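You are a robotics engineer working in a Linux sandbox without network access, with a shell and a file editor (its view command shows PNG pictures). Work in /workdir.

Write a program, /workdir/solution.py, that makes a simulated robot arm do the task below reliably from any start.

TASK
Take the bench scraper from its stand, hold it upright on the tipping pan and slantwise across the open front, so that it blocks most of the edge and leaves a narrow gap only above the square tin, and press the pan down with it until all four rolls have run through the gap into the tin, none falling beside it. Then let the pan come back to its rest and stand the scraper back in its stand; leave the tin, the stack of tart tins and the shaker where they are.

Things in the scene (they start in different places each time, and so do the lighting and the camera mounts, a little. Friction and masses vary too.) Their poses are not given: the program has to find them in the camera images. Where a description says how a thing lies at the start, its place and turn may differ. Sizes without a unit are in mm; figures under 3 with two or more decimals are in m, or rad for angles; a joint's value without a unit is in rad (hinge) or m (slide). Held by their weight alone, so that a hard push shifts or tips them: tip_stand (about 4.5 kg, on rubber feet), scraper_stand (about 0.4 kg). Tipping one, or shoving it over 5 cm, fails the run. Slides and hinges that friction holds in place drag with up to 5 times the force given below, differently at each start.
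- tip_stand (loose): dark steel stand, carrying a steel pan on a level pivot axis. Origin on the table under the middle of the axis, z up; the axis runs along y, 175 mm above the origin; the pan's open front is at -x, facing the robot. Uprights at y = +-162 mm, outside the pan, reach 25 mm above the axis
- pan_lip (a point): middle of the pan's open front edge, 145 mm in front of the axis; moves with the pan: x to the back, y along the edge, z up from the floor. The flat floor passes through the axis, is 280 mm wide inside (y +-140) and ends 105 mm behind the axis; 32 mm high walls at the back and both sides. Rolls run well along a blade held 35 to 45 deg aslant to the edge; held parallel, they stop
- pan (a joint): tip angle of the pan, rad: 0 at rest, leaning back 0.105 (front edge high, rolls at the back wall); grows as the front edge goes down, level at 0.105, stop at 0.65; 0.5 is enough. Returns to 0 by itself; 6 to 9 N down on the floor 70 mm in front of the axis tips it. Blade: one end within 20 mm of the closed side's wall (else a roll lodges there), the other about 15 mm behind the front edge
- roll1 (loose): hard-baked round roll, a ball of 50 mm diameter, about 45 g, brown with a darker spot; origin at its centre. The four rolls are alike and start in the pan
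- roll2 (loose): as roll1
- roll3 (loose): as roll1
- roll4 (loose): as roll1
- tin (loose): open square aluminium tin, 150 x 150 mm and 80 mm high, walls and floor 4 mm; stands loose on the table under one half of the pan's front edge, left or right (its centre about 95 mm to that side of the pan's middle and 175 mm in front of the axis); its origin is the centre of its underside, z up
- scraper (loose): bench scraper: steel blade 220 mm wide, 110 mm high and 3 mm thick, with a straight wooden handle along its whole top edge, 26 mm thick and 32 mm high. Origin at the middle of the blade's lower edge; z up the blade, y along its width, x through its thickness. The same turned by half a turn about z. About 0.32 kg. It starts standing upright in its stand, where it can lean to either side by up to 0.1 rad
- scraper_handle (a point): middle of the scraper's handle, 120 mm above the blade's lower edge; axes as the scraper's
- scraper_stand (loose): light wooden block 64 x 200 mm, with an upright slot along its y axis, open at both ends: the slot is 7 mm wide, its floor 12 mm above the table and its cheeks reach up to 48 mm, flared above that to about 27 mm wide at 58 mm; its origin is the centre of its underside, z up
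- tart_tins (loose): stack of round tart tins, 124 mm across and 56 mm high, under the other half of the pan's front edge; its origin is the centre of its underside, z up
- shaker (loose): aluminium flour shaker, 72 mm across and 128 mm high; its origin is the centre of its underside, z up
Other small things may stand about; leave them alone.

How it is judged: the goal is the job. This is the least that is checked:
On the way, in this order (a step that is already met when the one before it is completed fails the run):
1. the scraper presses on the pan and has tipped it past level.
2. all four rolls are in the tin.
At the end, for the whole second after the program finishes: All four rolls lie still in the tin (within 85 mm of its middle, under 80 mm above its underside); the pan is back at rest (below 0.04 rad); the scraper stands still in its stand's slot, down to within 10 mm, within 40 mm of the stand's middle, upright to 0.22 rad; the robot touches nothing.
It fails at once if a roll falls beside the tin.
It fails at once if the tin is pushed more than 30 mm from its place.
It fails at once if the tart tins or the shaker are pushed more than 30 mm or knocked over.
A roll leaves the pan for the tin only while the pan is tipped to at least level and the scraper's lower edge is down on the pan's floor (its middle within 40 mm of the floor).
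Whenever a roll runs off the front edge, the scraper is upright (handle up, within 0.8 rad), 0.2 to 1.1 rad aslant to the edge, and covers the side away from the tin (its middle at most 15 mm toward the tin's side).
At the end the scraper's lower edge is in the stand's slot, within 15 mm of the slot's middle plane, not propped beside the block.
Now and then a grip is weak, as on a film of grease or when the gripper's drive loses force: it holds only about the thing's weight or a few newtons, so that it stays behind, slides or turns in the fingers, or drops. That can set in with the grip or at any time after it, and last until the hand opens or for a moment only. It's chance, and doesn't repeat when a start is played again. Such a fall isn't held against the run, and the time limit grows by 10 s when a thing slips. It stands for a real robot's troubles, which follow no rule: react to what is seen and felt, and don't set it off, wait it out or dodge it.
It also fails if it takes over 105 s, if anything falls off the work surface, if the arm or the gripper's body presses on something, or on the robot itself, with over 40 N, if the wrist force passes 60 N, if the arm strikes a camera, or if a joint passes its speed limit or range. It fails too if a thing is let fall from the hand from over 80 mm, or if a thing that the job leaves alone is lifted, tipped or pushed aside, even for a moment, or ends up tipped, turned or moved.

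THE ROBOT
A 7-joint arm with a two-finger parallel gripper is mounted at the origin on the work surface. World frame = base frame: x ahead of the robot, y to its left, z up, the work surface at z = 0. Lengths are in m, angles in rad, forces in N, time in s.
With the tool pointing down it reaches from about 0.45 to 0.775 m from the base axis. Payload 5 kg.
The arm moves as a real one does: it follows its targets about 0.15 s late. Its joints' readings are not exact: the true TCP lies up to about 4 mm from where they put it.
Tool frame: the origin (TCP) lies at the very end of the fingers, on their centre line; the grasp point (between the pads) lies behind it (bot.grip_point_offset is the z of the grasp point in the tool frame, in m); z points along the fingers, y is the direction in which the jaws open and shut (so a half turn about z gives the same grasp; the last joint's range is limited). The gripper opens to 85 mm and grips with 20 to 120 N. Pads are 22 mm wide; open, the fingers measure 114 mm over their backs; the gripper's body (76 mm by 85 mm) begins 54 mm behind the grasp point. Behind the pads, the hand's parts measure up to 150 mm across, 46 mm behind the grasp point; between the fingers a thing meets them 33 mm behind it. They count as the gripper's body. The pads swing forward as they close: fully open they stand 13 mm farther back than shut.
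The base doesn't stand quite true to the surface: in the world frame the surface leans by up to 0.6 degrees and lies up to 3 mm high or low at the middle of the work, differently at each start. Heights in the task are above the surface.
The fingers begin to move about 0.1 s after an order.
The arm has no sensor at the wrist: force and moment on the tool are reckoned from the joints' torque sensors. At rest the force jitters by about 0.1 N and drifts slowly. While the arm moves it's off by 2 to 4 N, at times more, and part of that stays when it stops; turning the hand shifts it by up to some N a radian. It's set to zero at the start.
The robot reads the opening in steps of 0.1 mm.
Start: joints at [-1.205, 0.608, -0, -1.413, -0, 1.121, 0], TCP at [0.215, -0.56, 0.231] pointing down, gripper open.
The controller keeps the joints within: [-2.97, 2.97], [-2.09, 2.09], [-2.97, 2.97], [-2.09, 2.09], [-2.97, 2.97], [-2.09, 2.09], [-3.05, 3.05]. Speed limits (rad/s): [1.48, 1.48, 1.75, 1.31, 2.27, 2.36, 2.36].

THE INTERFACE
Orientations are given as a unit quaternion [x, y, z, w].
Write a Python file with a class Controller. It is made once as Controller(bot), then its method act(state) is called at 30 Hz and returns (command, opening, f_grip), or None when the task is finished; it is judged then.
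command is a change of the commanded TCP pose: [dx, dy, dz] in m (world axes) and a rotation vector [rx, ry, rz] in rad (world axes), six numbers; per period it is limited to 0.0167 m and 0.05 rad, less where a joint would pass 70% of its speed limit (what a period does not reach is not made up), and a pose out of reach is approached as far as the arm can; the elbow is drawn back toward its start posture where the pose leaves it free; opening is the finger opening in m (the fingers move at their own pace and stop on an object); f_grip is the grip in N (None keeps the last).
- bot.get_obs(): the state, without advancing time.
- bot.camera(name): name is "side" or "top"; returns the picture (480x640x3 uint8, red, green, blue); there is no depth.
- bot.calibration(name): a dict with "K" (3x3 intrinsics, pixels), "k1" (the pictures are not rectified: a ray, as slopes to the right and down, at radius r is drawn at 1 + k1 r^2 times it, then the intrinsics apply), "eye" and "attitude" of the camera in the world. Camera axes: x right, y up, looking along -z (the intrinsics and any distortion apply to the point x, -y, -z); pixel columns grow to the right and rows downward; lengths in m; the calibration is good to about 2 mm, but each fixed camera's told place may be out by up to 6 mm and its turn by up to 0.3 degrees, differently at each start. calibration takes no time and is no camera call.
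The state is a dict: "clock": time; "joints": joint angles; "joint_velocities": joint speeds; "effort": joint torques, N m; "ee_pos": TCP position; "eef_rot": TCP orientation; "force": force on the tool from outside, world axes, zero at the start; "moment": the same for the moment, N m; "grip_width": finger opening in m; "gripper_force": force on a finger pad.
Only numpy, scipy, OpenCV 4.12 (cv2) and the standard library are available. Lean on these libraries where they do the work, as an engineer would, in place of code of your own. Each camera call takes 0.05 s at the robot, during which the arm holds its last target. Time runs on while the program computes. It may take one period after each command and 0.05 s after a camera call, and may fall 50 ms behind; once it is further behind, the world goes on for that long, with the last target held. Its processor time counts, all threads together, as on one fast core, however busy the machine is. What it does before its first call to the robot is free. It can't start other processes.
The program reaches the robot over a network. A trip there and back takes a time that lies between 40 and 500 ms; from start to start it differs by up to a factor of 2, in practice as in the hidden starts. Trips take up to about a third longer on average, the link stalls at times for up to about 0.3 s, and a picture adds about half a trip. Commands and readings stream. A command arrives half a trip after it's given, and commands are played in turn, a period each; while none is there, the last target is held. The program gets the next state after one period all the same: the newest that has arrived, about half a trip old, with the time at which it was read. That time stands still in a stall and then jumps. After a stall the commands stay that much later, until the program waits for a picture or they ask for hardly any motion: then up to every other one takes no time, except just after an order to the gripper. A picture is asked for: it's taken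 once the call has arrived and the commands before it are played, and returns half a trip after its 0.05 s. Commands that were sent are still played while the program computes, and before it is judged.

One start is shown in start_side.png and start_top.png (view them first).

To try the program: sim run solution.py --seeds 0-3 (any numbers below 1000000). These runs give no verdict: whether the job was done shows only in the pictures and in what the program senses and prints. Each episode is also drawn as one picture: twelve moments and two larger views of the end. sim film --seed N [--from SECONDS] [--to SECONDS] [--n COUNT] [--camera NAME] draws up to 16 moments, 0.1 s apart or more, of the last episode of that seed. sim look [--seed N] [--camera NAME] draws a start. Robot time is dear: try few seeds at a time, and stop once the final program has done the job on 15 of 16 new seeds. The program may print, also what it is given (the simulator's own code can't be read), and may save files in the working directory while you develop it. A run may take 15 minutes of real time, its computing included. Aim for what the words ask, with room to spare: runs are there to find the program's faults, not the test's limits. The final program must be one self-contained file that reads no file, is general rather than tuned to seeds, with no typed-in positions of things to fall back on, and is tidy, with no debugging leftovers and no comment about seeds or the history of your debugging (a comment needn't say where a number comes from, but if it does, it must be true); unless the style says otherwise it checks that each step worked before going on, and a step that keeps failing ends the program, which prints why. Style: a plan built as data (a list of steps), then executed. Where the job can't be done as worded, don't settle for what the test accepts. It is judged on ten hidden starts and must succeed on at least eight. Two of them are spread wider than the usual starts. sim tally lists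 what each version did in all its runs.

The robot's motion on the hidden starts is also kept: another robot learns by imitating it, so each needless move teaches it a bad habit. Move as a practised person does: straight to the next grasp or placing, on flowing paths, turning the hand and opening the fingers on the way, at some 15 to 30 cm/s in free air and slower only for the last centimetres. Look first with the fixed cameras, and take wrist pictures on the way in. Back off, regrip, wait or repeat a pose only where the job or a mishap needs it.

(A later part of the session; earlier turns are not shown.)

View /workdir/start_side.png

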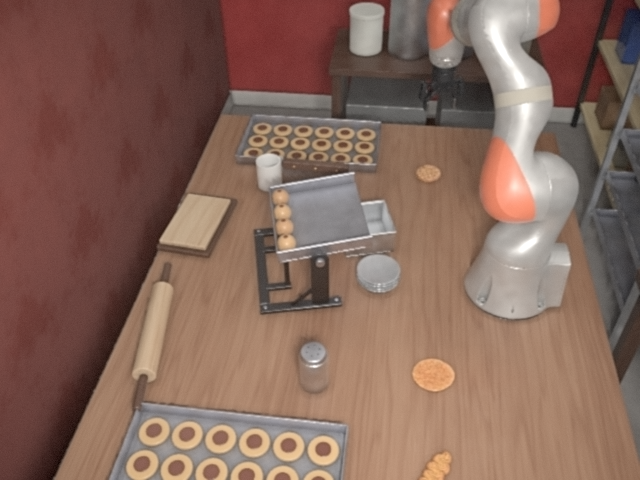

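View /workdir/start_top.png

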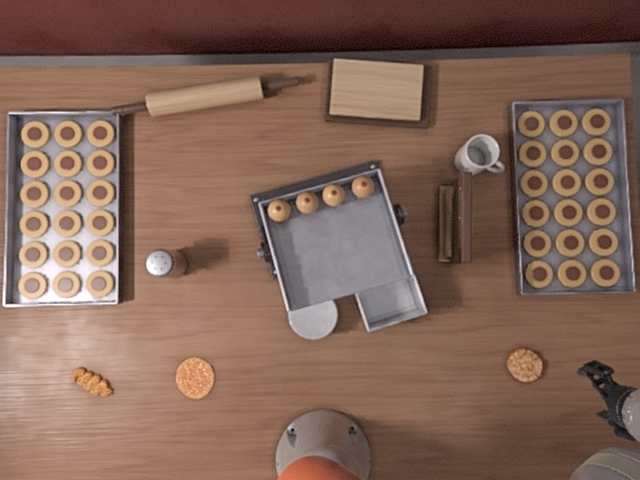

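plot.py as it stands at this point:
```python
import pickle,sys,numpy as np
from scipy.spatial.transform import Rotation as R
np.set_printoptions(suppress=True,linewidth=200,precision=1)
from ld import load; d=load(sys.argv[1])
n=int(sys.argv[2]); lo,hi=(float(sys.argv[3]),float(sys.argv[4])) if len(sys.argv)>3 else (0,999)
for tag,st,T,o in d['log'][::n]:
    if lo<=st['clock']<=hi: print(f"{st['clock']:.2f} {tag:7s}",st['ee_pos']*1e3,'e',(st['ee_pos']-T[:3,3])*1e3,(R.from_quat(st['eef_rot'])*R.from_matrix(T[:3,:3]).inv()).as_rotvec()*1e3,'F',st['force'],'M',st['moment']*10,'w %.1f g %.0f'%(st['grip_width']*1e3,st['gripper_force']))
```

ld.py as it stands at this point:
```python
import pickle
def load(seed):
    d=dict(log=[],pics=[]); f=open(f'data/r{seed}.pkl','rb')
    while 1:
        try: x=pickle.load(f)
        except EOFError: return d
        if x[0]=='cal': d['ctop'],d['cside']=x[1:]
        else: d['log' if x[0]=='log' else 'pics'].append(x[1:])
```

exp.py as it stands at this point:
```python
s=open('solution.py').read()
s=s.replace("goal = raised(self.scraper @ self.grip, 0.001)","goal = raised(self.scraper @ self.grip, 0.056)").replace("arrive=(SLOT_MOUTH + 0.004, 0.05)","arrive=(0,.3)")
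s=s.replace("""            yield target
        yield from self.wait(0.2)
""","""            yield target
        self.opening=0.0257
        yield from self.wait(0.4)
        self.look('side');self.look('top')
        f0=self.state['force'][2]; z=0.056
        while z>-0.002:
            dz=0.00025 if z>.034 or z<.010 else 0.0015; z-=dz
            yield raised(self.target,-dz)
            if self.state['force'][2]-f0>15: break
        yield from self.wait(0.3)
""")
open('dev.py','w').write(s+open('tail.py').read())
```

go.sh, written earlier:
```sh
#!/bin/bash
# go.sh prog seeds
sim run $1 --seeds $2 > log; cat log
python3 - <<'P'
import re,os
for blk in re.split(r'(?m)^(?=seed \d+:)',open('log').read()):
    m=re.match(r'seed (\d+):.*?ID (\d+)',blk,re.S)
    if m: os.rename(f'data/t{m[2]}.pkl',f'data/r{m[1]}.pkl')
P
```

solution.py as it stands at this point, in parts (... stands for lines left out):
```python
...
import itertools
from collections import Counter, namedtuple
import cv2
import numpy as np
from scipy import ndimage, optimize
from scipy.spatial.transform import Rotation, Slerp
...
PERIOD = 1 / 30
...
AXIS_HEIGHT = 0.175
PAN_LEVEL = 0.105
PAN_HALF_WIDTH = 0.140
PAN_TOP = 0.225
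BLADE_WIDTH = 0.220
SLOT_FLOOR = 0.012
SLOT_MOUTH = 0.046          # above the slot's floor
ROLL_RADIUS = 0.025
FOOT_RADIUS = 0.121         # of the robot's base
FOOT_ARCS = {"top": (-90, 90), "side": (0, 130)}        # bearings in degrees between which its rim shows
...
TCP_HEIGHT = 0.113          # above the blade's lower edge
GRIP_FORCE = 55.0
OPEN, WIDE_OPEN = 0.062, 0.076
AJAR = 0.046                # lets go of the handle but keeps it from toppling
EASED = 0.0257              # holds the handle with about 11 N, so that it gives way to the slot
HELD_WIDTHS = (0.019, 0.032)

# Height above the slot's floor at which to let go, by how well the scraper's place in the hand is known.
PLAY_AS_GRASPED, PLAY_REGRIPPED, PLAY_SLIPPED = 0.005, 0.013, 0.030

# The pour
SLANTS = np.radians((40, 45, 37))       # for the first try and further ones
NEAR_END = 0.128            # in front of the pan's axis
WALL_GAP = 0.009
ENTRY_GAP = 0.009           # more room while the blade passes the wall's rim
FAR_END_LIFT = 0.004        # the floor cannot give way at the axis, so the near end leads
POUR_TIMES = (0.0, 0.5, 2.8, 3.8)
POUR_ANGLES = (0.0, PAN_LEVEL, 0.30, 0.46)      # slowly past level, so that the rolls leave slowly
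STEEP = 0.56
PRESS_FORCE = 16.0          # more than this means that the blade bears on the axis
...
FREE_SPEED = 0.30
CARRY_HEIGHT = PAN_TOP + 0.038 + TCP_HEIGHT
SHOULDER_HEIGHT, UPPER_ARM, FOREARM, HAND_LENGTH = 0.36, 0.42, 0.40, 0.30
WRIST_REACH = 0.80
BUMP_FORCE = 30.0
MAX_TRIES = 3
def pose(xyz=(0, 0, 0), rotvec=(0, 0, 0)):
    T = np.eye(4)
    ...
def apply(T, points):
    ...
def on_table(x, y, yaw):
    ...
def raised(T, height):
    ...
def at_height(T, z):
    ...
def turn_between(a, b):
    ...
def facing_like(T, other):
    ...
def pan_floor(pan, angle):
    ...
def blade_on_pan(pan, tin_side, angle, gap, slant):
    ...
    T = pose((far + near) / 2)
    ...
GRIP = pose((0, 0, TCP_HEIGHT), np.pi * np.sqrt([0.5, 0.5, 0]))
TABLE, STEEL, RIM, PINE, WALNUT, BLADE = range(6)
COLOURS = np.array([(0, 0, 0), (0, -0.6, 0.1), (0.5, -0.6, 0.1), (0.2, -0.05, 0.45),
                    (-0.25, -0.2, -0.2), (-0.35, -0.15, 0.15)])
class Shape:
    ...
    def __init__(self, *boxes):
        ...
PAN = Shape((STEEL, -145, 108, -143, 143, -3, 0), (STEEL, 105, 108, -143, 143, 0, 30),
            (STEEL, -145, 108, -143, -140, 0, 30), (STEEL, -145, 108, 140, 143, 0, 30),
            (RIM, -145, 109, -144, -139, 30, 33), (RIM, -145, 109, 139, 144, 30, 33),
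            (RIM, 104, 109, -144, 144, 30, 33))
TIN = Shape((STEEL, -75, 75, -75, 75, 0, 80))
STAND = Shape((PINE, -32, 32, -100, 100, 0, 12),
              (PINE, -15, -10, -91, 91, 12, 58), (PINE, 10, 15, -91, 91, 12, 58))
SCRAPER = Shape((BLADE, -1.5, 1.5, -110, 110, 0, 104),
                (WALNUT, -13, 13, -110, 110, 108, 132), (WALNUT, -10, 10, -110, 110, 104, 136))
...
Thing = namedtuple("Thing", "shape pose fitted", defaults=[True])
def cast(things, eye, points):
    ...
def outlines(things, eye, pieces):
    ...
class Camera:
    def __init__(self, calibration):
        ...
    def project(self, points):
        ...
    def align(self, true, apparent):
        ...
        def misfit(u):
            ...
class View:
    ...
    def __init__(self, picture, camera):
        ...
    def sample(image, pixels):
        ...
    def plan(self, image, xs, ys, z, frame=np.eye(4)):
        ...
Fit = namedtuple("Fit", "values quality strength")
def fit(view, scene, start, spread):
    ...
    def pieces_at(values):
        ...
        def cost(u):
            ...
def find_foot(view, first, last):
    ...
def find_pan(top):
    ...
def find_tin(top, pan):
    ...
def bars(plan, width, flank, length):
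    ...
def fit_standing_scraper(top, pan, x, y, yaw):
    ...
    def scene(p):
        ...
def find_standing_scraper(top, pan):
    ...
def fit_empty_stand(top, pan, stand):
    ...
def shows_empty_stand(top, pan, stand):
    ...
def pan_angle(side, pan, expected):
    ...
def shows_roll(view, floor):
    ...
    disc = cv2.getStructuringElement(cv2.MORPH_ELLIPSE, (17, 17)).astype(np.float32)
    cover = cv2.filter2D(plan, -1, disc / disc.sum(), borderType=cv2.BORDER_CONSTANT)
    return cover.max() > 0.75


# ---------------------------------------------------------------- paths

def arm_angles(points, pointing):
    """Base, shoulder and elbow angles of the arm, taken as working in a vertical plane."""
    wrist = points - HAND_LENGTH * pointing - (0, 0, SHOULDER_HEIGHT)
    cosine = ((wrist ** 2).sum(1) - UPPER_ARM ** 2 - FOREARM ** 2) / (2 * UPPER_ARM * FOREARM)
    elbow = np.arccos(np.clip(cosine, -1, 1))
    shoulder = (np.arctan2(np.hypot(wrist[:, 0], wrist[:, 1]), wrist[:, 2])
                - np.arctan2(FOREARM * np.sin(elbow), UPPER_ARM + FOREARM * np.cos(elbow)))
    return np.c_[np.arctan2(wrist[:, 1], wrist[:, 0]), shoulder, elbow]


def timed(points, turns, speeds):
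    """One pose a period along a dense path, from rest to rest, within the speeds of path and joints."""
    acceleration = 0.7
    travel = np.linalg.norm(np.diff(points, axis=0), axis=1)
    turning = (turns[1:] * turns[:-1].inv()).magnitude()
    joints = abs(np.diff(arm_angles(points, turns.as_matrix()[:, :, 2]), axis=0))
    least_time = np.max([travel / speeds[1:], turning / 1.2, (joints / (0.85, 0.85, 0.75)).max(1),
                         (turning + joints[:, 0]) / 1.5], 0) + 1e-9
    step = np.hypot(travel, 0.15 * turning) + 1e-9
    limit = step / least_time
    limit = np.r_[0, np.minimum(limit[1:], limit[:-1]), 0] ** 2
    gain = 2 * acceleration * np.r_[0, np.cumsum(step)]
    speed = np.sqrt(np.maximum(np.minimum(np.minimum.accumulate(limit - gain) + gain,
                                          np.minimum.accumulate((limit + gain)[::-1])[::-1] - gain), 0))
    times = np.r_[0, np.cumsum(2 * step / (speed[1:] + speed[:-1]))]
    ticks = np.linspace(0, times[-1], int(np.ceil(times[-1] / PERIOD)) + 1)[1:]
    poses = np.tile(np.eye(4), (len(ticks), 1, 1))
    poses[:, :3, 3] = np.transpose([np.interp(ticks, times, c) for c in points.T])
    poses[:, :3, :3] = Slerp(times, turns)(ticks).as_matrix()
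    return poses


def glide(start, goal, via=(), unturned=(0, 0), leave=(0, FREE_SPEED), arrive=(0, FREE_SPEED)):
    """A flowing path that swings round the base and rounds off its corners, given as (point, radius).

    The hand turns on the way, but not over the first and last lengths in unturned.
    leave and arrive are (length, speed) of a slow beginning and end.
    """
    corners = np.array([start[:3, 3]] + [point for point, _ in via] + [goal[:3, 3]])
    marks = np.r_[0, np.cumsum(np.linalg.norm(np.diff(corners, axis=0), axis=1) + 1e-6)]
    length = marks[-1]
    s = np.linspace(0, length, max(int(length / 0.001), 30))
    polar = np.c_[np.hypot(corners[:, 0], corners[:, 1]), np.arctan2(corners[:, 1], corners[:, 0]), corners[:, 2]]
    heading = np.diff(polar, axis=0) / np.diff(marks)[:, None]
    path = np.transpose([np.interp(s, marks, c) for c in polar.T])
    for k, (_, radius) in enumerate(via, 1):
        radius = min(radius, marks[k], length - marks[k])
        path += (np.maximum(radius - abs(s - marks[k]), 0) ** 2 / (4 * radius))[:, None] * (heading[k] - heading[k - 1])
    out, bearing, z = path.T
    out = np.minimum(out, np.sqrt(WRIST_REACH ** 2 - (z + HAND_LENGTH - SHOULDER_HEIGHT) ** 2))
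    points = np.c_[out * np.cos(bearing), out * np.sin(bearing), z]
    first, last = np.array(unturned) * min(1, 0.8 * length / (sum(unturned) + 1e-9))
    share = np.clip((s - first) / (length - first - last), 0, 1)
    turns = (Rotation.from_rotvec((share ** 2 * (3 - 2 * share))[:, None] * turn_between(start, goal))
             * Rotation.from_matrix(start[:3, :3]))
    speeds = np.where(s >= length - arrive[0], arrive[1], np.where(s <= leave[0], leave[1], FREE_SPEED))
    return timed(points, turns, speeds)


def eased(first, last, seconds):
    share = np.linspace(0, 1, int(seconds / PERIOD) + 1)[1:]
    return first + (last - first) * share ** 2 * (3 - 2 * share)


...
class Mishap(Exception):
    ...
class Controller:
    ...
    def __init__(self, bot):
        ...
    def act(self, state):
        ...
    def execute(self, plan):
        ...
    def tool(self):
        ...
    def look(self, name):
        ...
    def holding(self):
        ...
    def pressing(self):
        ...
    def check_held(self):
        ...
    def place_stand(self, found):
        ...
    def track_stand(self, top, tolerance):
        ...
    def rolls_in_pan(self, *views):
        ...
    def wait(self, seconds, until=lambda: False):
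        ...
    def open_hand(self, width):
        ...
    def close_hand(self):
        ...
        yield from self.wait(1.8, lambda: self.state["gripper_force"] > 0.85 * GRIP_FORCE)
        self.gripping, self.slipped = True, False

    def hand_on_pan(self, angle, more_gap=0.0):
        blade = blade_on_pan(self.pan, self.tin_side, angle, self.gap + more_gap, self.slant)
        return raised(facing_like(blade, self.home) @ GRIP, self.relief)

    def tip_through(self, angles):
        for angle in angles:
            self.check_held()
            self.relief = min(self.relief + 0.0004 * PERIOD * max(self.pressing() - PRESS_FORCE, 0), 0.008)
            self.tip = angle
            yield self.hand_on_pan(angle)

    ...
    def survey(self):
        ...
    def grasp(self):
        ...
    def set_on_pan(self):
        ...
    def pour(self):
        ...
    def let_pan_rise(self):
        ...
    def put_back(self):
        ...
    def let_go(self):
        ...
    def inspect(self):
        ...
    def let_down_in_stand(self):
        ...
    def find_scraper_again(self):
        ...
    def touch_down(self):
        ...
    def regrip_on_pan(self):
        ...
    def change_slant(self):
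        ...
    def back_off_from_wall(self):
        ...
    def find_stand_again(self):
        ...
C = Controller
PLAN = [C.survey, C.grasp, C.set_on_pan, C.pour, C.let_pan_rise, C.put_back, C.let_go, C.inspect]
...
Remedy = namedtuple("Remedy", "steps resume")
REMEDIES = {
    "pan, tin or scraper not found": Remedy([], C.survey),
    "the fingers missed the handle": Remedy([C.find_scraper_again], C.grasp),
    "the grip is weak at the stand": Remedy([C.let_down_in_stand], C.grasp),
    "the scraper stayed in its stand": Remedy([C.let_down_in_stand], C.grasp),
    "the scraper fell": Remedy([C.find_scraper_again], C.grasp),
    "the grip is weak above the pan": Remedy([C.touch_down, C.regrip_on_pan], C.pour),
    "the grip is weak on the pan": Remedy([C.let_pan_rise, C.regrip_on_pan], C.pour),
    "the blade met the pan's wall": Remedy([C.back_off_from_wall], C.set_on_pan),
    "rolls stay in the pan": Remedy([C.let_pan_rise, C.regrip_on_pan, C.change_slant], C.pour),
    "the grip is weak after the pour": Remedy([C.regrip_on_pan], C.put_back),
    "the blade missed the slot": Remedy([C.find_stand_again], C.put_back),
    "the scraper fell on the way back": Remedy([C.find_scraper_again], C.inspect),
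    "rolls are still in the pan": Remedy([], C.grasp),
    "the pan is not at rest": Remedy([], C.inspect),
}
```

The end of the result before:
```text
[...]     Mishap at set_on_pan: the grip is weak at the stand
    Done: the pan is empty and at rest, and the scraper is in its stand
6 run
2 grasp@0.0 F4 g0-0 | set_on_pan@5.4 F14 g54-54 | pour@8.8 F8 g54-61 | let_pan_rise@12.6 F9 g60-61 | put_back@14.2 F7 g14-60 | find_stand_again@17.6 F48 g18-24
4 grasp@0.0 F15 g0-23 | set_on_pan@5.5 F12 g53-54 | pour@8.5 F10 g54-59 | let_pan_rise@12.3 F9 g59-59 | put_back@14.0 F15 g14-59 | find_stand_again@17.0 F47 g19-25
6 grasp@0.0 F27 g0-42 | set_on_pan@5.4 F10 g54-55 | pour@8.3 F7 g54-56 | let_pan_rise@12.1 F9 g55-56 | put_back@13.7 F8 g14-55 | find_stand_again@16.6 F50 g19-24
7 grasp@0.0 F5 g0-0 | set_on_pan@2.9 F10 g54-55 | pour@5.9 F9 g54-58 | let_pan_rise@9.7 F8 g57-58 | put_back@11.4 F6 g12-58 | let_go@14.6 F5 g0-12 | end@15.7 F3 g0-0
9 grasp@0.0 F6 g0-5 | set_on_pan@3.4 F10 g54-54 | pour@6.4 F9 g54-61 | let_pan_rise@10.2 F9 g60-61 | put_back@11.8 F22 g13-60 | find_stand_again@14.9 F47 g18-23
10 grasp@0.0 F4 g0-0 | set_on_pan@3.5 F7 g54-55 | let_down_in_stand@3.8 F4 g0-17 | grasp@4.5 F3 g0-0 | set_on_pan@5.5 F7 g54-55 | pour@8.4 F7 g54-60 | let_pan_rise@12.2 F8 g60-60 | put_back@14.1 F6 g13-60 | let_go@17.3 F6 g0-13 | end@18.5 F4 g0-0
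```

```bash
cd /workdir; f(){ echo $1; python3 plot.py $1 1 $2 $3| sed 's/ e .*F/ F/'; }; f 2 17.3 18; f 4 16.7 18; f 6 16.3 17; f 9 14.6 16; f 6 5.2 5.9; python3 - <<'E'
from solution import *
from ld import load
np.set_printoptions(suppress=True,precision=4)
for seed in (2,4,6,7,9,10):
    d=load(seed); C={n:Camera(d['c'+n]) for n in('top','side')}
    for tag,n,im,st,T,k in d['pics']:
        v=View(im,C[n])
        if tag=='survey': C[n].align(np.zeros(3),find_foot(v,*FOOT_ARCS[n])); continue
        if tag=='pour' and n=='top': print(seed,fit_empty_stand(v,k['pan'],k['stand']))
E
```

```text
2
17.32 put_back [547.3 319.4 183.6] F [-0.7  2.2 -3.8] M [-1.4 -0.6 -0.5] w 25.8 g 14
17.35 put_back [547.3 319.4 180.3] F [-1.1  1.5 -3.5] M [-0.8 -0.7 -0.9] w 25.8 g 14
17.38 put_back [547.3 319.4 177.5] F [-0.4  0.8 -3.9] M [-0.2 -0.4 -0.3] w 25.8 g 14
17.42 put_back [547.4 319.5 174.9] F [-0.4  0.6 -5.5] M [ 1.2 -0.5 -0.3] w 25.8 g 14
17.45 put_back [547.4 319.5 172.6] F [ 0.5  2.2 -5.2] M [ 0.6 -0.1  0.4] w 25.8 g 14
17.48 put_back [547.4 319.5 170.3] F [ 0.4 -0.1 -5.1] M [ 1.5 -0.2  0.2] w 25.8 g 14
17.52 put_back [547.4 319.5 168.2] F [ 0.1  1.2 -3.5] M [3.1 0.1 1. ] w 25.8 g 14
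17.55 put_back [547.4 319.5 166.2] F [-1.8  1.6 -0.5] M [ 1.8 -1.6 -1. ] w 25.8 g 14
17.58 put_back [547.4 319.6 164.2] F [-0.8  0.1 -0.1] M [ 1.6 -1.   0.2] w 25.8 g 14
17.62 put_back [547.4 319.6 162.2] F [0.4 0.6 0. ] M [ 1.5 -0.1  1.4] w 25.8 g 14
17.65 find_stand_again [547.5 319.6 160.3] F [-4.1  1.7 35.8] M [0.7 9.4 0.3] w 25.8 g 18
17.68 find_stand_again [547.8 319.9 159. ] F [-4.1  0.9 36.9] M [-2.2  8.2 -0.1] w 25.8 g 19
17.72 find_stand_again [548.  320.  157.4] F [-3.3  0.1 38.5] M [-3.9  5.3 -0.6] w 25.8 g 20
17.75 find_stand_again [548.2 320.1 155.6] F [-1.7  0.7 39.3] M [-4.2  4.1  0.3] w 25.8 g 21
17.78 find_stand_again [548.3 320.1 153.8] F [-3.7  0.2 43.1] M [-5.9  2.2 -1.5] w 25.8 g 22
17.82 find_stand_again [548.4 320.1 151.9] F [-2.1 -0.4 44.8] M [-6.   2.1 -0.7] w 25.8 g 23
17.85 find_stand_again [548.5 320.1 150. ] F [-1.2 -1.6 47.8] M [-6.3  2.1 -0.1] w 25.8 g 24
4
16.72 put_back [455.1 326.  178.9] F [ 5.5 -0.4 -4.3] M [-0.7 -8.6  2.5] w 25.8 g 14
16.75 put_back [455.1 326.  176.3] F [ 4.8 -0.3 -4.1] M [-0.2 -7.6  2. ] w 25.8 g 14
16.78 put_back [455.1 326.  173.8] F [ 5.  -1.4 -3.5] M [-2.1 -7.6  2.7] w 25.8 g 14
16.82 put_back [455.1 326.  171.5] F [ 4.8 -1.1 -3.8] M [-1.3 -7.6  2.3] w 25.8 g 14
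16.85 put_back [455.1 326.  169.3] F [ 4.9 -0.4 -3.4] M [-0.6 -7.6  2.2] w 25.8 g 14
16.88 put_back [455.1 326.  167.2] F [ 4.  -0.9 -4. ] M [-1.2 -6.5  2.2] w 25.8 g 14
16.92 put_back [455.1 326.  165.1] F [ 4.4  0.1 -2.2] M [ 2.1 -6.3  3.3] w 25.8 g 15
16.95 put_back [455.1 326.1 163.1] F [ 2.  -0.4  1.2] M [ 1.5 -4.7  2.5] w 25.8 g 15
16.98 put_back [455.2 326.1 161.2] F [ 0.   1.  14.8] M [ 6.8 -1.8  1.2] w 25.8 g 17
17.02 find_stand_again [455.4 326.4 159.7] F [ 1.5  1.  36.2] M [3.1 0.6 2.8] w 25.8 g 19
17.05 find_stand_again [455.6 326.6 158.1] F [ 1.6  1.7 37.9] M [ 3.8 -0.2  1.8] w 25.8 g 20
17.08 find_stand_again [455.8 326.7 156.3] F [ 2.9  2.  41. ] M [ 3.6 -2.2  1.8] w 25.8 g 21
17.12 find_stand_again [456.  326.8 154.4] F [ 2.4  0.7 42.6] M [ 1.7 -2.3  2.1] w 25.8 g 22
17.15 find_stand_again [456.1 326.8 152.6] F [ 3.  -0.6 44.8] M [-0.6 -3.2  2.6] w 25.8 g 24
17.18 find_stand_again [456.2 326.9 150.6] F [ 3.2 -1.4 47. ] M [-2.  -3.9  3.1] w 25.8 g 25
6
16.31 put_back [613.7 286.1 180.5] F [-6.  -0.9 -3.5] M [-1.4  8.7 -6.9] w 25.8 g 14
16.34 put_back [613.7 286.1 177.7] F [-6.5 -1.  -1.6] M [-3.7 11.4 -7.7] w 25.8 g 14
16.38 put_back [613.7 286.1 175.2] F [-5.2 -1.3 -2.7] M [-2.3  7.6 -5.5] w 25.8 g 14
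16.41 put_back [613.7 286.1 172.8] F [-3.9 -0.7 -3.4] M [-0.3  5.  -4.4] w 25.8 g 14
16.44 put_back [613.7 286.1 170.6] F [-4.2 -0.9 -0.5] M [-4.4  8.7 -4.7] w 25.8 g 14
16.48 put_back [613.7 286.1 168.4] F [-4.5 -0.8 -1.7] M [-2.4  7.6 -5.1] w 25.8 g 14
16.51 put_back [613.7 286.1 166.4] F [-4.2 -0.4 -3.4] M [ 0.3  5.6 -5.1] w 25.8 g 14
16.54 put_back [613.7 286.1 164.3] F [-5.9  0.3 -0.9] M [ 0.4  9.8 -8. ] w 25.8 g 14
16.57 put_back [613.8 286.2 162.4] F [-6.4  0.7  0.9] M [ 2.4  6.1 -8. ] w 25.8 g 15
16.61 find_stand_again [613.8 286.2 160.5] F [-3.6 -2.  33.4] M [-1.4  3.7 -3.3] w 25.8 g 20
16.64 find_stand_again [614.3 286.5 159.4] F [-7.1 -2.4 41.4] M [-6.4 13.2 -2.9] w 25.8 g 19
16.68 find_stand_again [614.6 286.6 158. ] F [-7.7 -2.5 43.9] M [-8.6 14.3 -5. ] w 25.8 g 20
16.71 find_stand_again [614.7 286.6 156.3] F [-5.5 -4.3 46.1] M [-12.3  11.1  -1.7] w 25.8 g 21
16.74 find_stand_again [614.9 286.6 154.5] F [-6.1 -5.7 47.2] M [-13.    9.9  -1.5] w 25.8 g 22
16.77 find_stand_again [615.  286.6 152.7] F [-6.9 -4.3 49.8] M [-12.   11.7  -4.9] w 25.8 g 24
9
14.62 put_back [ 585.2 -311.2  178.5] F [-1.2  1.3 -5.5] M [-1.6 -1.6 -0.1] w 25.8 g 13
14.66 put_back [ 585.2 -311.2  175.9] F [-0.9  0.5 -4.6] M [-1.1 -1.   0.2] w 25.8 g 13
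14.69 put_back [ 585.2 -311.2  173.5] F [-0.9  1.7 -2.8] M [-0.3 -0.  -0.7] w 25.8 g 13
14.72 put_back [ 585.2 -311.2  171.2] F [-2.5  3.  -3.7] M [-1.3 -1.1 -0.4] w 25.8 g 13
14.76 put_back [ 585.2 -311.2  169. ] F [-2.1  1.8 -4. ] M [-1.3 -1.3  0. ] w 25.8 g 13
14.79 put_back [ 585.2 -311.2  166.9] F [-2.8  3.1 -5.1] M [-2.5 -2.4 -0.6] w 25.8 g 13
14.82 put_back [ 585.2 -311.2  164.9] F [-4.7  3.7 -1.1] M [-1.9  1.6 -0.8] w 25.8 g 14
14.86 put_back [ 585.3 -311.2  162.9] F [-3.   2.8  0.9] M [-1.5 -1.9 -0.6] w 25.8 g 14
14.89 put_back [ 585.3 -311.3  161. ] F [-5.4  5.4 20.7] M [ 0.2 -2.2 -1.6] w 25.8 g 17
14.93 find_stand_again [ 585.7 -311.5  159.8] F [-4.4  3.  36.3] M [ 2.7  7.3 -1.2] w 25.8 g 18
14.96 find_stand_again [ 585.9 -311.6  158.3] F [-4.1  3.7 38.5] M [ 4.8  5.3 -0.7] w 25.8 g 19
14.99 find_stand_again [ 586.1 -311.7  156.6] F [-4.1  3.9 40.7] M [ 6.7  3.9 -0.1] w 25.8 g 20
15.03 find_stand_again [ 586.2 -311.7  154.8] F [-3.7  4.4 42.4] M [ 7.3  2.4 -0.3] w 25.8 g 21
15.06 find_stand_again [ 586.4 -311.7  152.9] F [-3.5  6.4 44.6] M [ 7.9  1.7 -1.3] w 25.8 g 22
15.09 find_stand_again [ 586.5 -311.6  151.1] F [-2.6  7.5 46.2] M [ 8.2  1.1 -2.2] w 25.8 g 23
6
5.22 grasp   [613.8 286.1 125.3] F [-5.7 -1.4 -0.3] M [-1.8  8.1 -6.2] w 40.0 g 0
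5.26 grasp   [613.8 286.2 125.2] F [-5.5 -1.5 -0.1] M [-2.2  8.3 -5.8] w 35.0 g 0
5.29 grasp   [613.8 286.2 125.1] F [-4.8  2.5  0.9] M [ 1.7  8.  -5.9] w 30.1 g 0
5.33 grasp   [613.8 286.2 125.1] F [-9.6  1.8 25.4] M [15.1 17.2 -7.3] w 25.3 g 42
5.36 set_on_pan [613.9 286.3 125.3] F [-6.7 -0.3  4.2] M [-0.6 11.6 -7.7] w 25.1 g 55
5.39 set_on_pan [613.9 286.3 125.3] F [-7.1  0.1  5.8] M [ 0.4 11.9 -8.2] w 25.1 g 55
5.42 set_on_pan [613.9 286.3 125.3] F [-6.9  0.3  6.6] M [ 0.3 11.7 -8. ] w 25.1 g 55
5.46 set_on_pan [613.9 286.3 125.3] F [-7.   0.2  6.7] M [ 0.2 11.9 -8.1] w 25.1 g 55
5.49 set_on_pan [613.9 286.3 125.3] F [-7.   0.2  6.8] M [ 0.  11.9 -8.1] w 25.1 g 55
5.53 set_on_pan [613.9 286.3 125.3] F [-7.1  0.2  6.8] M [ 0.  12.  -7.8] w 25.1 g 55
5.56 set_on_pan [613.9 286.3 125.3] F [-6.8 -0.1  5.9] M [ 0.  11.6 -7.8] w 25.1 g 55
5.59 set_on_pan [613.9 286.3 125.3] F [-5.6  0.3  1. ] M [ 0.1  9.3 -7.6] w 25.1 g 54
5.62 set_on_pan [613.8 286.2 125.5] F [-5.5 -0.3 -2.9] M [-1.4  8.8 -7.2] w 25.1 g 54
5.66 set_on_pan [613.7 286.1 126. ] F [-4.  -0.7 -3.4] M [-1.4  6.4 -4.7] w 25.1 g 54
5.69 set_on_pan [613.6 286.1 127. ] F [-5.  -0.3 -3.6] M [-0.7  7.3 -6.2] w 25.1 g 54
5.72 set_on_pan [613.6 286.1 128.7] F [-5.4  0.2 -3.5] M [-0.6  8.4 -7.4] w 25.1 g 54
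5.76 set_on_pan [613.6 286.1 131. ] F [-6.7  0.7 -3.1] M [-0.4 10.7 -9.5] w 25.1 g 54
5.79 set_on_pan [613.6 286.1 134. ] F [-6.2 -1.6 -4.5] M [-1.4  8.  -6.5] w 25.1 g 54
5.83 set_on_pan [613.6 286.1 137.5] F [-5.4 -2.2 -3.2] M [-3.3  8.2 -5. ] w 25.1 g 54
5.86 set_on_pan [613.7 286.1 141.4] F [-4.  -1.4 -5. ] M [ 0.1  3.9 -3.6] w 25.1 g 54
5.89 set_on_pan [613.7 286.1 145.6] F [-4.  -1.7 -2.6] M [-3.2  6.5 -3.6] w 25.1 g 54
2 Fit(values=array([ 0.002 , -0.0053,  0.0078]), quality=np.float64(0.9701920450131943), strength=np.float64(11.24969125227787))
4 Fit(values=array([0., 0., 0.]), quality=np.float64(0.952723275204312), strength=np.float64(12.61257618948872))
6 Fit(values=array([ 0.0013, -0.    ,  0.    ]), quality=np.float64(0.9491680016031185), strength=np.float64(10.553008424440906))
7 Fit(values=array([-0.0012,  0.    , -0.0001]), quality=np.float64(0.9855130530394307), strength=np.float64(15.324285141774336))
9 Fit(values=array([0., 0., 0.]), quality=np.float64(0.9612173681365461), strength=np.float64(12.544578181579702))
10 Fit(values=array([0., 0., 0.]), quality=np.float64(0.9907620972442426), strength=np.float64(13.44215436735847))
```

```bash
cd /workdir; python3 - <<'E'
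s=open('solution.py').read()
s=s.replace('''def timed(points, turns, speeds):
    """One pose a period along a dense path, from rest to rest, within the speeds of path and joints."""
    acceleration = 0.7
''','''def timed(path, speeds):
    """One pose a period along a dense path, from rest to rest, within the speeds of path and joints."""
    acceleration = 0.7
    points, turns = path[:, :3, 3], Rotation.from_matrix(path[:, :3, :3])
''').replace("turns.as_matrix()[:, :, 2]","path[:, :3, 2]")
s=s.replace('''def glide(start, goal, via=(), unturned=(0, 0), leave=(0, FREE_SPEED), arrive=(0, FREE_SPEED)):
    """A flowing path that swings round the base and rounds off its corners, given as (point, radius).

    The hand turns on the way, but not over the first and last lengths in unturned.
    leave and arrive are (length, speed) of a slow beginning and end.
''','''def glide(start, goal, via=(), unturned=(0, 0), leave=(0, FREE_SPEED), arrive=(0, FREE_SPEED), detour=None):
    """A flowing path that swings round the base and rounds off its corners, given as (point, radius).

    The hand turns on the way, but not over the first and last lengths in unturned.
    leave and arrive are (length, speed) of a slow beginning and end.
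    detour(length gone, length to go) gives a pose to add in the tool's frame.
''')
s=s.replace('''    points = np.c_[out * np.cos(bearing), out * np.sin(bearing), z]
''','''    poses = np.tile(np.eye(4), (len(s), 1, 1))
    poses[:, :3, 3] = np.c_[out * np.cos(bearing), out * np.sin(bearing), z]
''')
s=s.replace('''    turns = (Rotation.from_rotvec((share ** 2 * (3 - 2 * share))[:, None] * turn_between(start, goal))
             * Rotation.from_matrix(start[:3, :3]))
''','''    turns = Rotation.from_rotvec(smoothstep(share)[:, None] * turn_between(start, goal))
    poses[:, :3, :3] = turns.as_matrix() @ start[:3, :3]
    if detour:
        poses = poses @ np.array([detour(gone, length - gone) for gone in s])
''').replace("return timed(points, turns, speeds)","return timed(poses, speeds)").replace("share = np.clip((s - first) / (length - first - last), 0, 1)","share = (s - first) / (length - first - last)")
s=s.replace('''    share = np.linspace(0, 1, int(seconds / PERIOD) + 1)[1:]
    return first + (last - first) * share ** 2 * (3 - 2 * share)
''','''    return first + (last - first) * smoothstep(np.linspace(0, 1, int(seconds / PERIOD) + 1)[1:])


def corner_first(height, tilt):
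    """How to offset the scraper, by the height of its edge's middle above the slot's floor, to put it in.

    A blade that comes down flat and 2 mm off jams on the cheeks. So one corner leads, which gives way
    by turning in the fingers, and is drawn across the slot until it drops in; the rest follows it.
    """
    pitch = tilt * min(smoothstep((0.26 - height) / 0.17), np.clip((height - PLAY_AS_GRASPED) / 0.027, 0, 1))
    sideways = np.interp(height, (0.030, 0.042, 0.058, 0.15, 0.25), (0, -SWEEP, SWEEP, SWEEP, 0))
    return pose((sideways, 0, 0), (pitch, 0, 0))
''')
s=s.replace('''def arm_angles''','''def smoothstep(share):
    share = np.clip(share, 0, 1)
    return share ** 2 * (3 - 2 * share)


def arm_angles''')
s=s.replace('''# The pour
''','''# Into the slot
CORNER_TILT = 0.24
SWEEP = 0.005

# The pour
''')
s=s.replace('''    def tip_through''','''    def into_slot(self, play, via, unturned=(0, 0)):
        """The path that brings the blade down into the slot, to the given height above its floor."""
        # The wrist tilts towards the middle of its reach.
        outward = np.sign(self.home[:2, 1] @ self.home[:2, 3])
        tilt = CORNER_TILT * outward * (1 if np.linalg.norm(self.home[:2, 3]) > 0.6 else -1)

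        def detour(gone, to_go):
            offset = corner_first(play + to_go, tilt)
            share = smoothstep(gone / 0.02)
            return np.linalg.inv(GRIP) @ pose(share * offset[:3, 3], share * turn_between(np.eye(4), offset)) @ GRIP

        return glide(self.target, raised(self.home @ GRIP, play), via, unturned, arrive=(0.066 - play, 0.06), detour=detour)

    def tip_through''')
open('solution.py','w').write(s)
E
cat > exp.py <<'E'
s=open('solution.py').read()
s+='''
def trial(self):
    home=self.home
    for off in (0,.004,0,-.004,-.009,-.004,.002,.007):
        self.gripping=False; self.opening=0
        yield from glide(self.target,raised(self.home@GRIP,.13),leave=(.03,.14))
        self.home=home@pose((off,0,0)); self.opening=EASED; out=[]
        for T in self.into_slot(.005,[(raised(self.home@GRIP,.11)[:3,3],.02)]):
            yield T; out.append(np.linalg.norm(self.state['force']))
        for T in self.wait(.5): yield T; out.append(np.linalg.norm(self.state['force']))
        print(off,round(max(out),1),round(self.state['clock'],1))
PLAN=[C.survey,C.grasp,trial,C.let_go]
'''
open('dev.py','w').write(s+open('tail.py').read())
E
python3 exp.py; ./go.sh dev.py 2,9
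```

```text
seed 2: ran (36.88 s, 0.33 s of it while the program computed)
  peaks (forces smoothed over 0.04 s; joint_speed as a share of its limit): {'wrist_N': 8.06, 'joint_speed': 0.56}
  printed:
    ID 4441100
    0 5.2 9.1
    0.004 5.7 12.7
    0 6.4 16.3
    -0.004 5.9 19.9
    -0.009 5.6 23.5
    -0.004 6.0 27.1
    0.002 5.5 30.7
    0.007 6.2 34.3
    Done: the pan is empty and at rest, and the scraper is in its stand
seed 9: ran (34.71 s, 0.33 s of it while the program computed)
  peaks (forces smoothed over 0.04 s; joint_speed as a share of its limit): {'wrist_N': 7.89, 'joint_speed': 0.56}
  printed:
    ID 4550798
    0 7.3 7.0
    0.004 7.7 10.6
    0 6.8 14.2
    -0.004 7.0 17.8
    -0.009 7.6 21.4
    -0.004 7.0 25.0
    0.002 7.1 28.6
    0.007 8.4 32.2
    Done: the pan is empty and at rest, and the scraper is in its stand
seed 2 drawn, picture: /workdir/pics/film_39_2.png
seed 9 drawn, picture: /workdir/pics/film_39_9.png
2 run
```

View /workdir/pics/film_39_2.png

```bash
cd /workdir; python3 plot.py 2 2 10.3 12.8| sed 's/ e .*F/ F/'; sim film --seed 10 --from 10.2 --to 12.2 --n 16 --camera side
```

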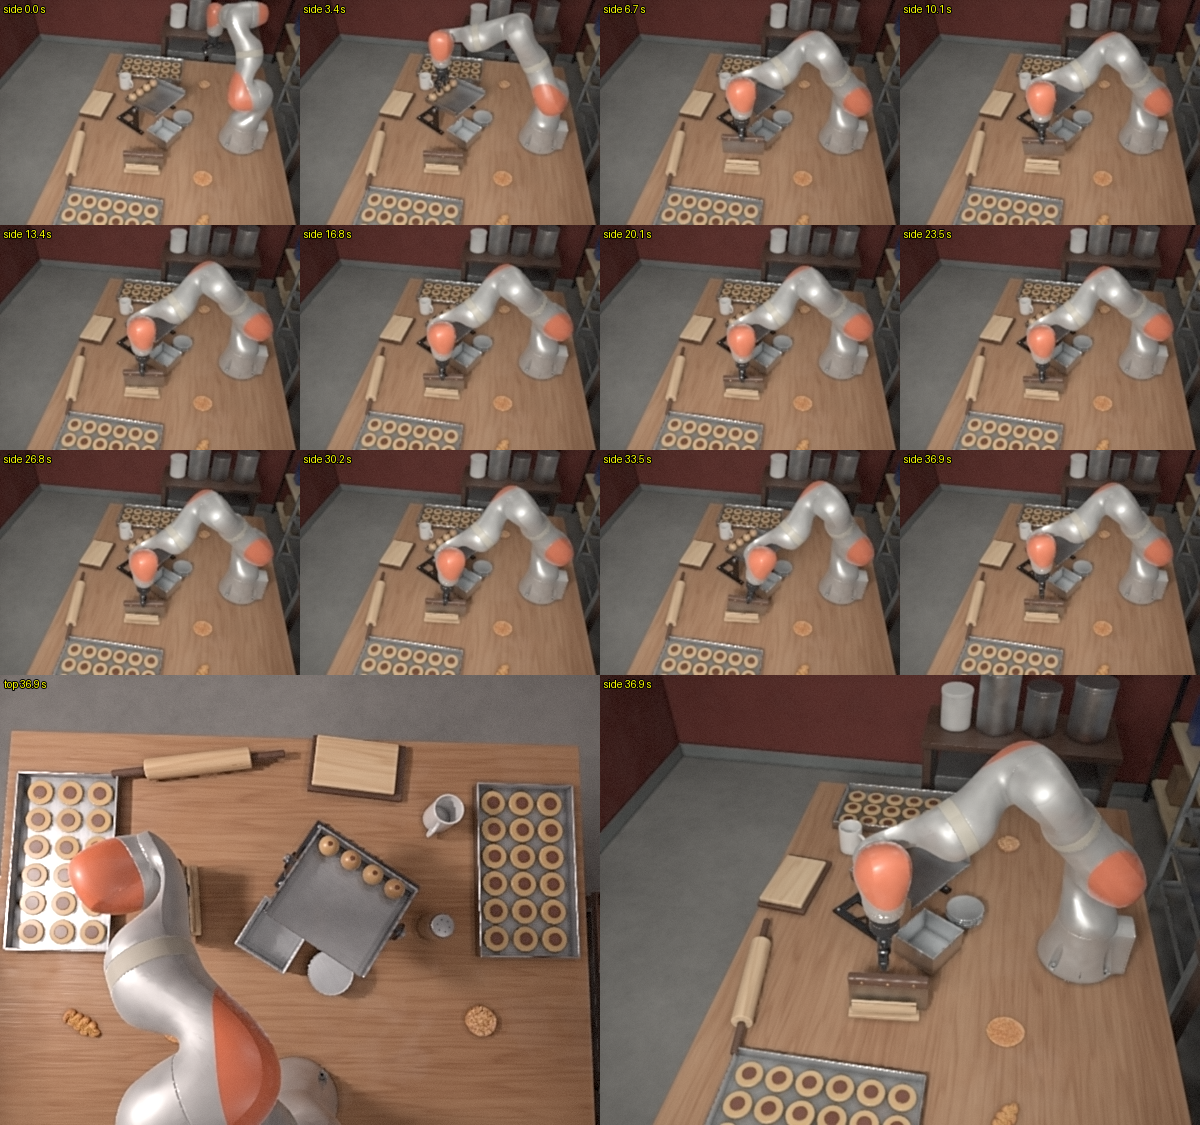

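```text
10.34 trial   [547.5 319.4 252.6] F [ 0.9  2.1 -2.7] M [ 0.5 -0.7  0.1] w 25.7 g 17
10.41 trial   [546.7 318.9 252.2] F [ 1.5  1.1 -2.7] M [ 0.2 -0.9 -0. ] w 25.8 g 14
10.47 trial   [544.8 317.9 250.5] F [-0.5  0.9 -4.9] M [ 1.2 -0.8 -1.3] w 25.8 g 14
10.54 trial   [542.  316.7 248.4] F [ 0.9  0.9 -3. ] M [-0.5  0.7  0.4] w 25.8 g 14
10.61 trial   [538.8 315.4 246.2] F [ 0.1  0.8 -4. ] M [ 0.6  1.  -0.3] w 25.8 g 14
10.68 trial   [535.3 314.1 243.9] F [ 0.8  3.3 -2. ] M [-2.2  2.2  0.1] w 25.8 g 14
10.74 trial   [531.6 312.7 241.3] F [ 0.4 -0.2 -3.8] M [0.7 2.5 0.3] w 25.8 g 14
10.81 trial   [528.  311.3 238.1] F [ 0.1  0.4 -2.2] M [-0.1  3.9  0.7] w 25.8 g 14
10.88 trial   [524.9 310.1 232.9] F [-2.5  1.1 -3.4] M [ 0.8  3.9 -0.9] w 25.8 g 14
10.94 trial   [523.1 309.2 224.4] F [-1.1  0.3 -2.4] M [-0.5  4.5 -0. ] w 25.8 g 14
11.01 trial   [522.2 308.6 213.9] F [-0.8 -0.3 -3. ] M [-0.9  4.8 -0. ] w 25.8 g 14
11.07 trial   [521.7 308.3 204. ] F [ 0.4  2.  -2.7] M [-2.4  5.   0.3] w 25.8 g 14
11.14 trial   [521.4 308.2 195.9] F [-1.4  1.7 -5.3] M [-0.4  4.1 -1. ] w 25.8 g 14
11.21 trial   [521.4 308.1 189.9] F [-1.   0.  -2.6] M [-1.4  4.3 -0.9] w 25.8 g 14
11.28 trial   [521.4 308.2 185.2] F [-0.1  2.2 -1.1] M [-3.5  4.6 -0.1] w 25.8 g 14
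11.34 trial   [521.3 308.8 181. ] F [ 0.  0. -3.] M [0.9 4.1 0.1] w 25.8 g 14
11.41 trial   [521.2 310.3 177.3] F [-0.8  0.9 -1.7] M [ 0.4  4.8 -0.7] w 25.8 g 14
11.47 trial   [521.1 312.1 173.8] F [ 1.  -0.4  1.9] M [-0.7  3.4  0.5] w 25.8 g 14
11.54 trial   [521.  314.  170.5] F [-0.8  0.7 -2. ] M [-0.5  6.3 -1.1] w 25.8 g 14
11.61 trial   [520.7 315.8 166.9] F [-0.7  2.7 -3.4] M [-0.2  3.1 -0.5] w 25.8 g 14
11.68 trial   [520.6 316.4 163.4] F [-1.2  0.1 -3.2] M [ 0.5  4.7 -0.4] w 25.8 g 14
11.74 trial   [520.7 315.8 159.7] F [ 0.5  2.1 -2.4] M [-1.3  4.5  0.5] w 25.8 g 14
11.81 trial   [521.  314.9 156.3] F [-0.8  1.8 -2.2] M [1.1 6.  1.5] w 25.8 g 14
11.88 trial   [522.6 314.2 153.3] F [-1.8  1.1 -1.9] M [1.  4.6 0.3] w 25.8 g 14
11.94 trial   [525.2 313.9 150.7] F [-0.6  0.9 -2.9] M [1.3 3.8 0.7] w 25.8 g 14
12.01 trial   [528.1 313.9 148. ] F [-0.   0.4 -2.9] M [1.4 3.1 0.8] w 25.8 g 14
12.07 trial   [531.  314.1 145.4] F [ 0.1  0.1 -4.6] M [2.8 2.6 1. ] w 25.8 g 14
12.14 trial   [534.  314.3 142.8] F [-1.   2.5 -3.2] M [ 0.9  1.6 -0.1] w 25.8 g 14
12.21 trial   [536.9 314.6 140.2] F [-0.4  0.1 -4.2] M [2.6 1.3 0.3] w 25.8 g 14
12.28 trial   [539.8 314.8 137.5] F [ 0.4  0.9 -2.2] M [1.  1.4 1. ] w 25.8 g 14
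12.34 trial   [542.7 315.1 134.8] F [ 1.4  0.6 -2.7] M [1.4 0.7 1.2] w 25.8 g 14
12.41 trial   [545.1 315.2 132.5] F [ 0.3  0.8 -4.3] M [ 2.6 -0.5  0.1] w 25.8 g 14
12.47 trial   [546.6 315.4 131.1] F [-0.2  1.1 -1.4] M [ 0.5 -1.7 -0.2] w 25.8 g 14
12.54 trial   [547.3 315.4 130.4] F [-0.2  0.8 -1.3] M [ 0.4 -1.3  0.1] w 25.8 g 14
12.61 trial   [547.6 315.4 130.1] F [-0.8  0.  -1.8] M [ 0.8 -1.5 -0.3] w 25.8 g 14
12.68 trial   [547.7 315.5 130. ] F [-1.6 -0.3 -0.4] M [-0.3 -1.4 -1. ] w 25.8 g 14
12.74 trial   [547.7 315.5 130. ] F [-1.3  0.  -0.4] M [ 0.1 -1.5 -0.7] w 25.8 g 14
picture: /workdir/pics/part_4_10.png
```

View /workdir/pics/part_4_10.png

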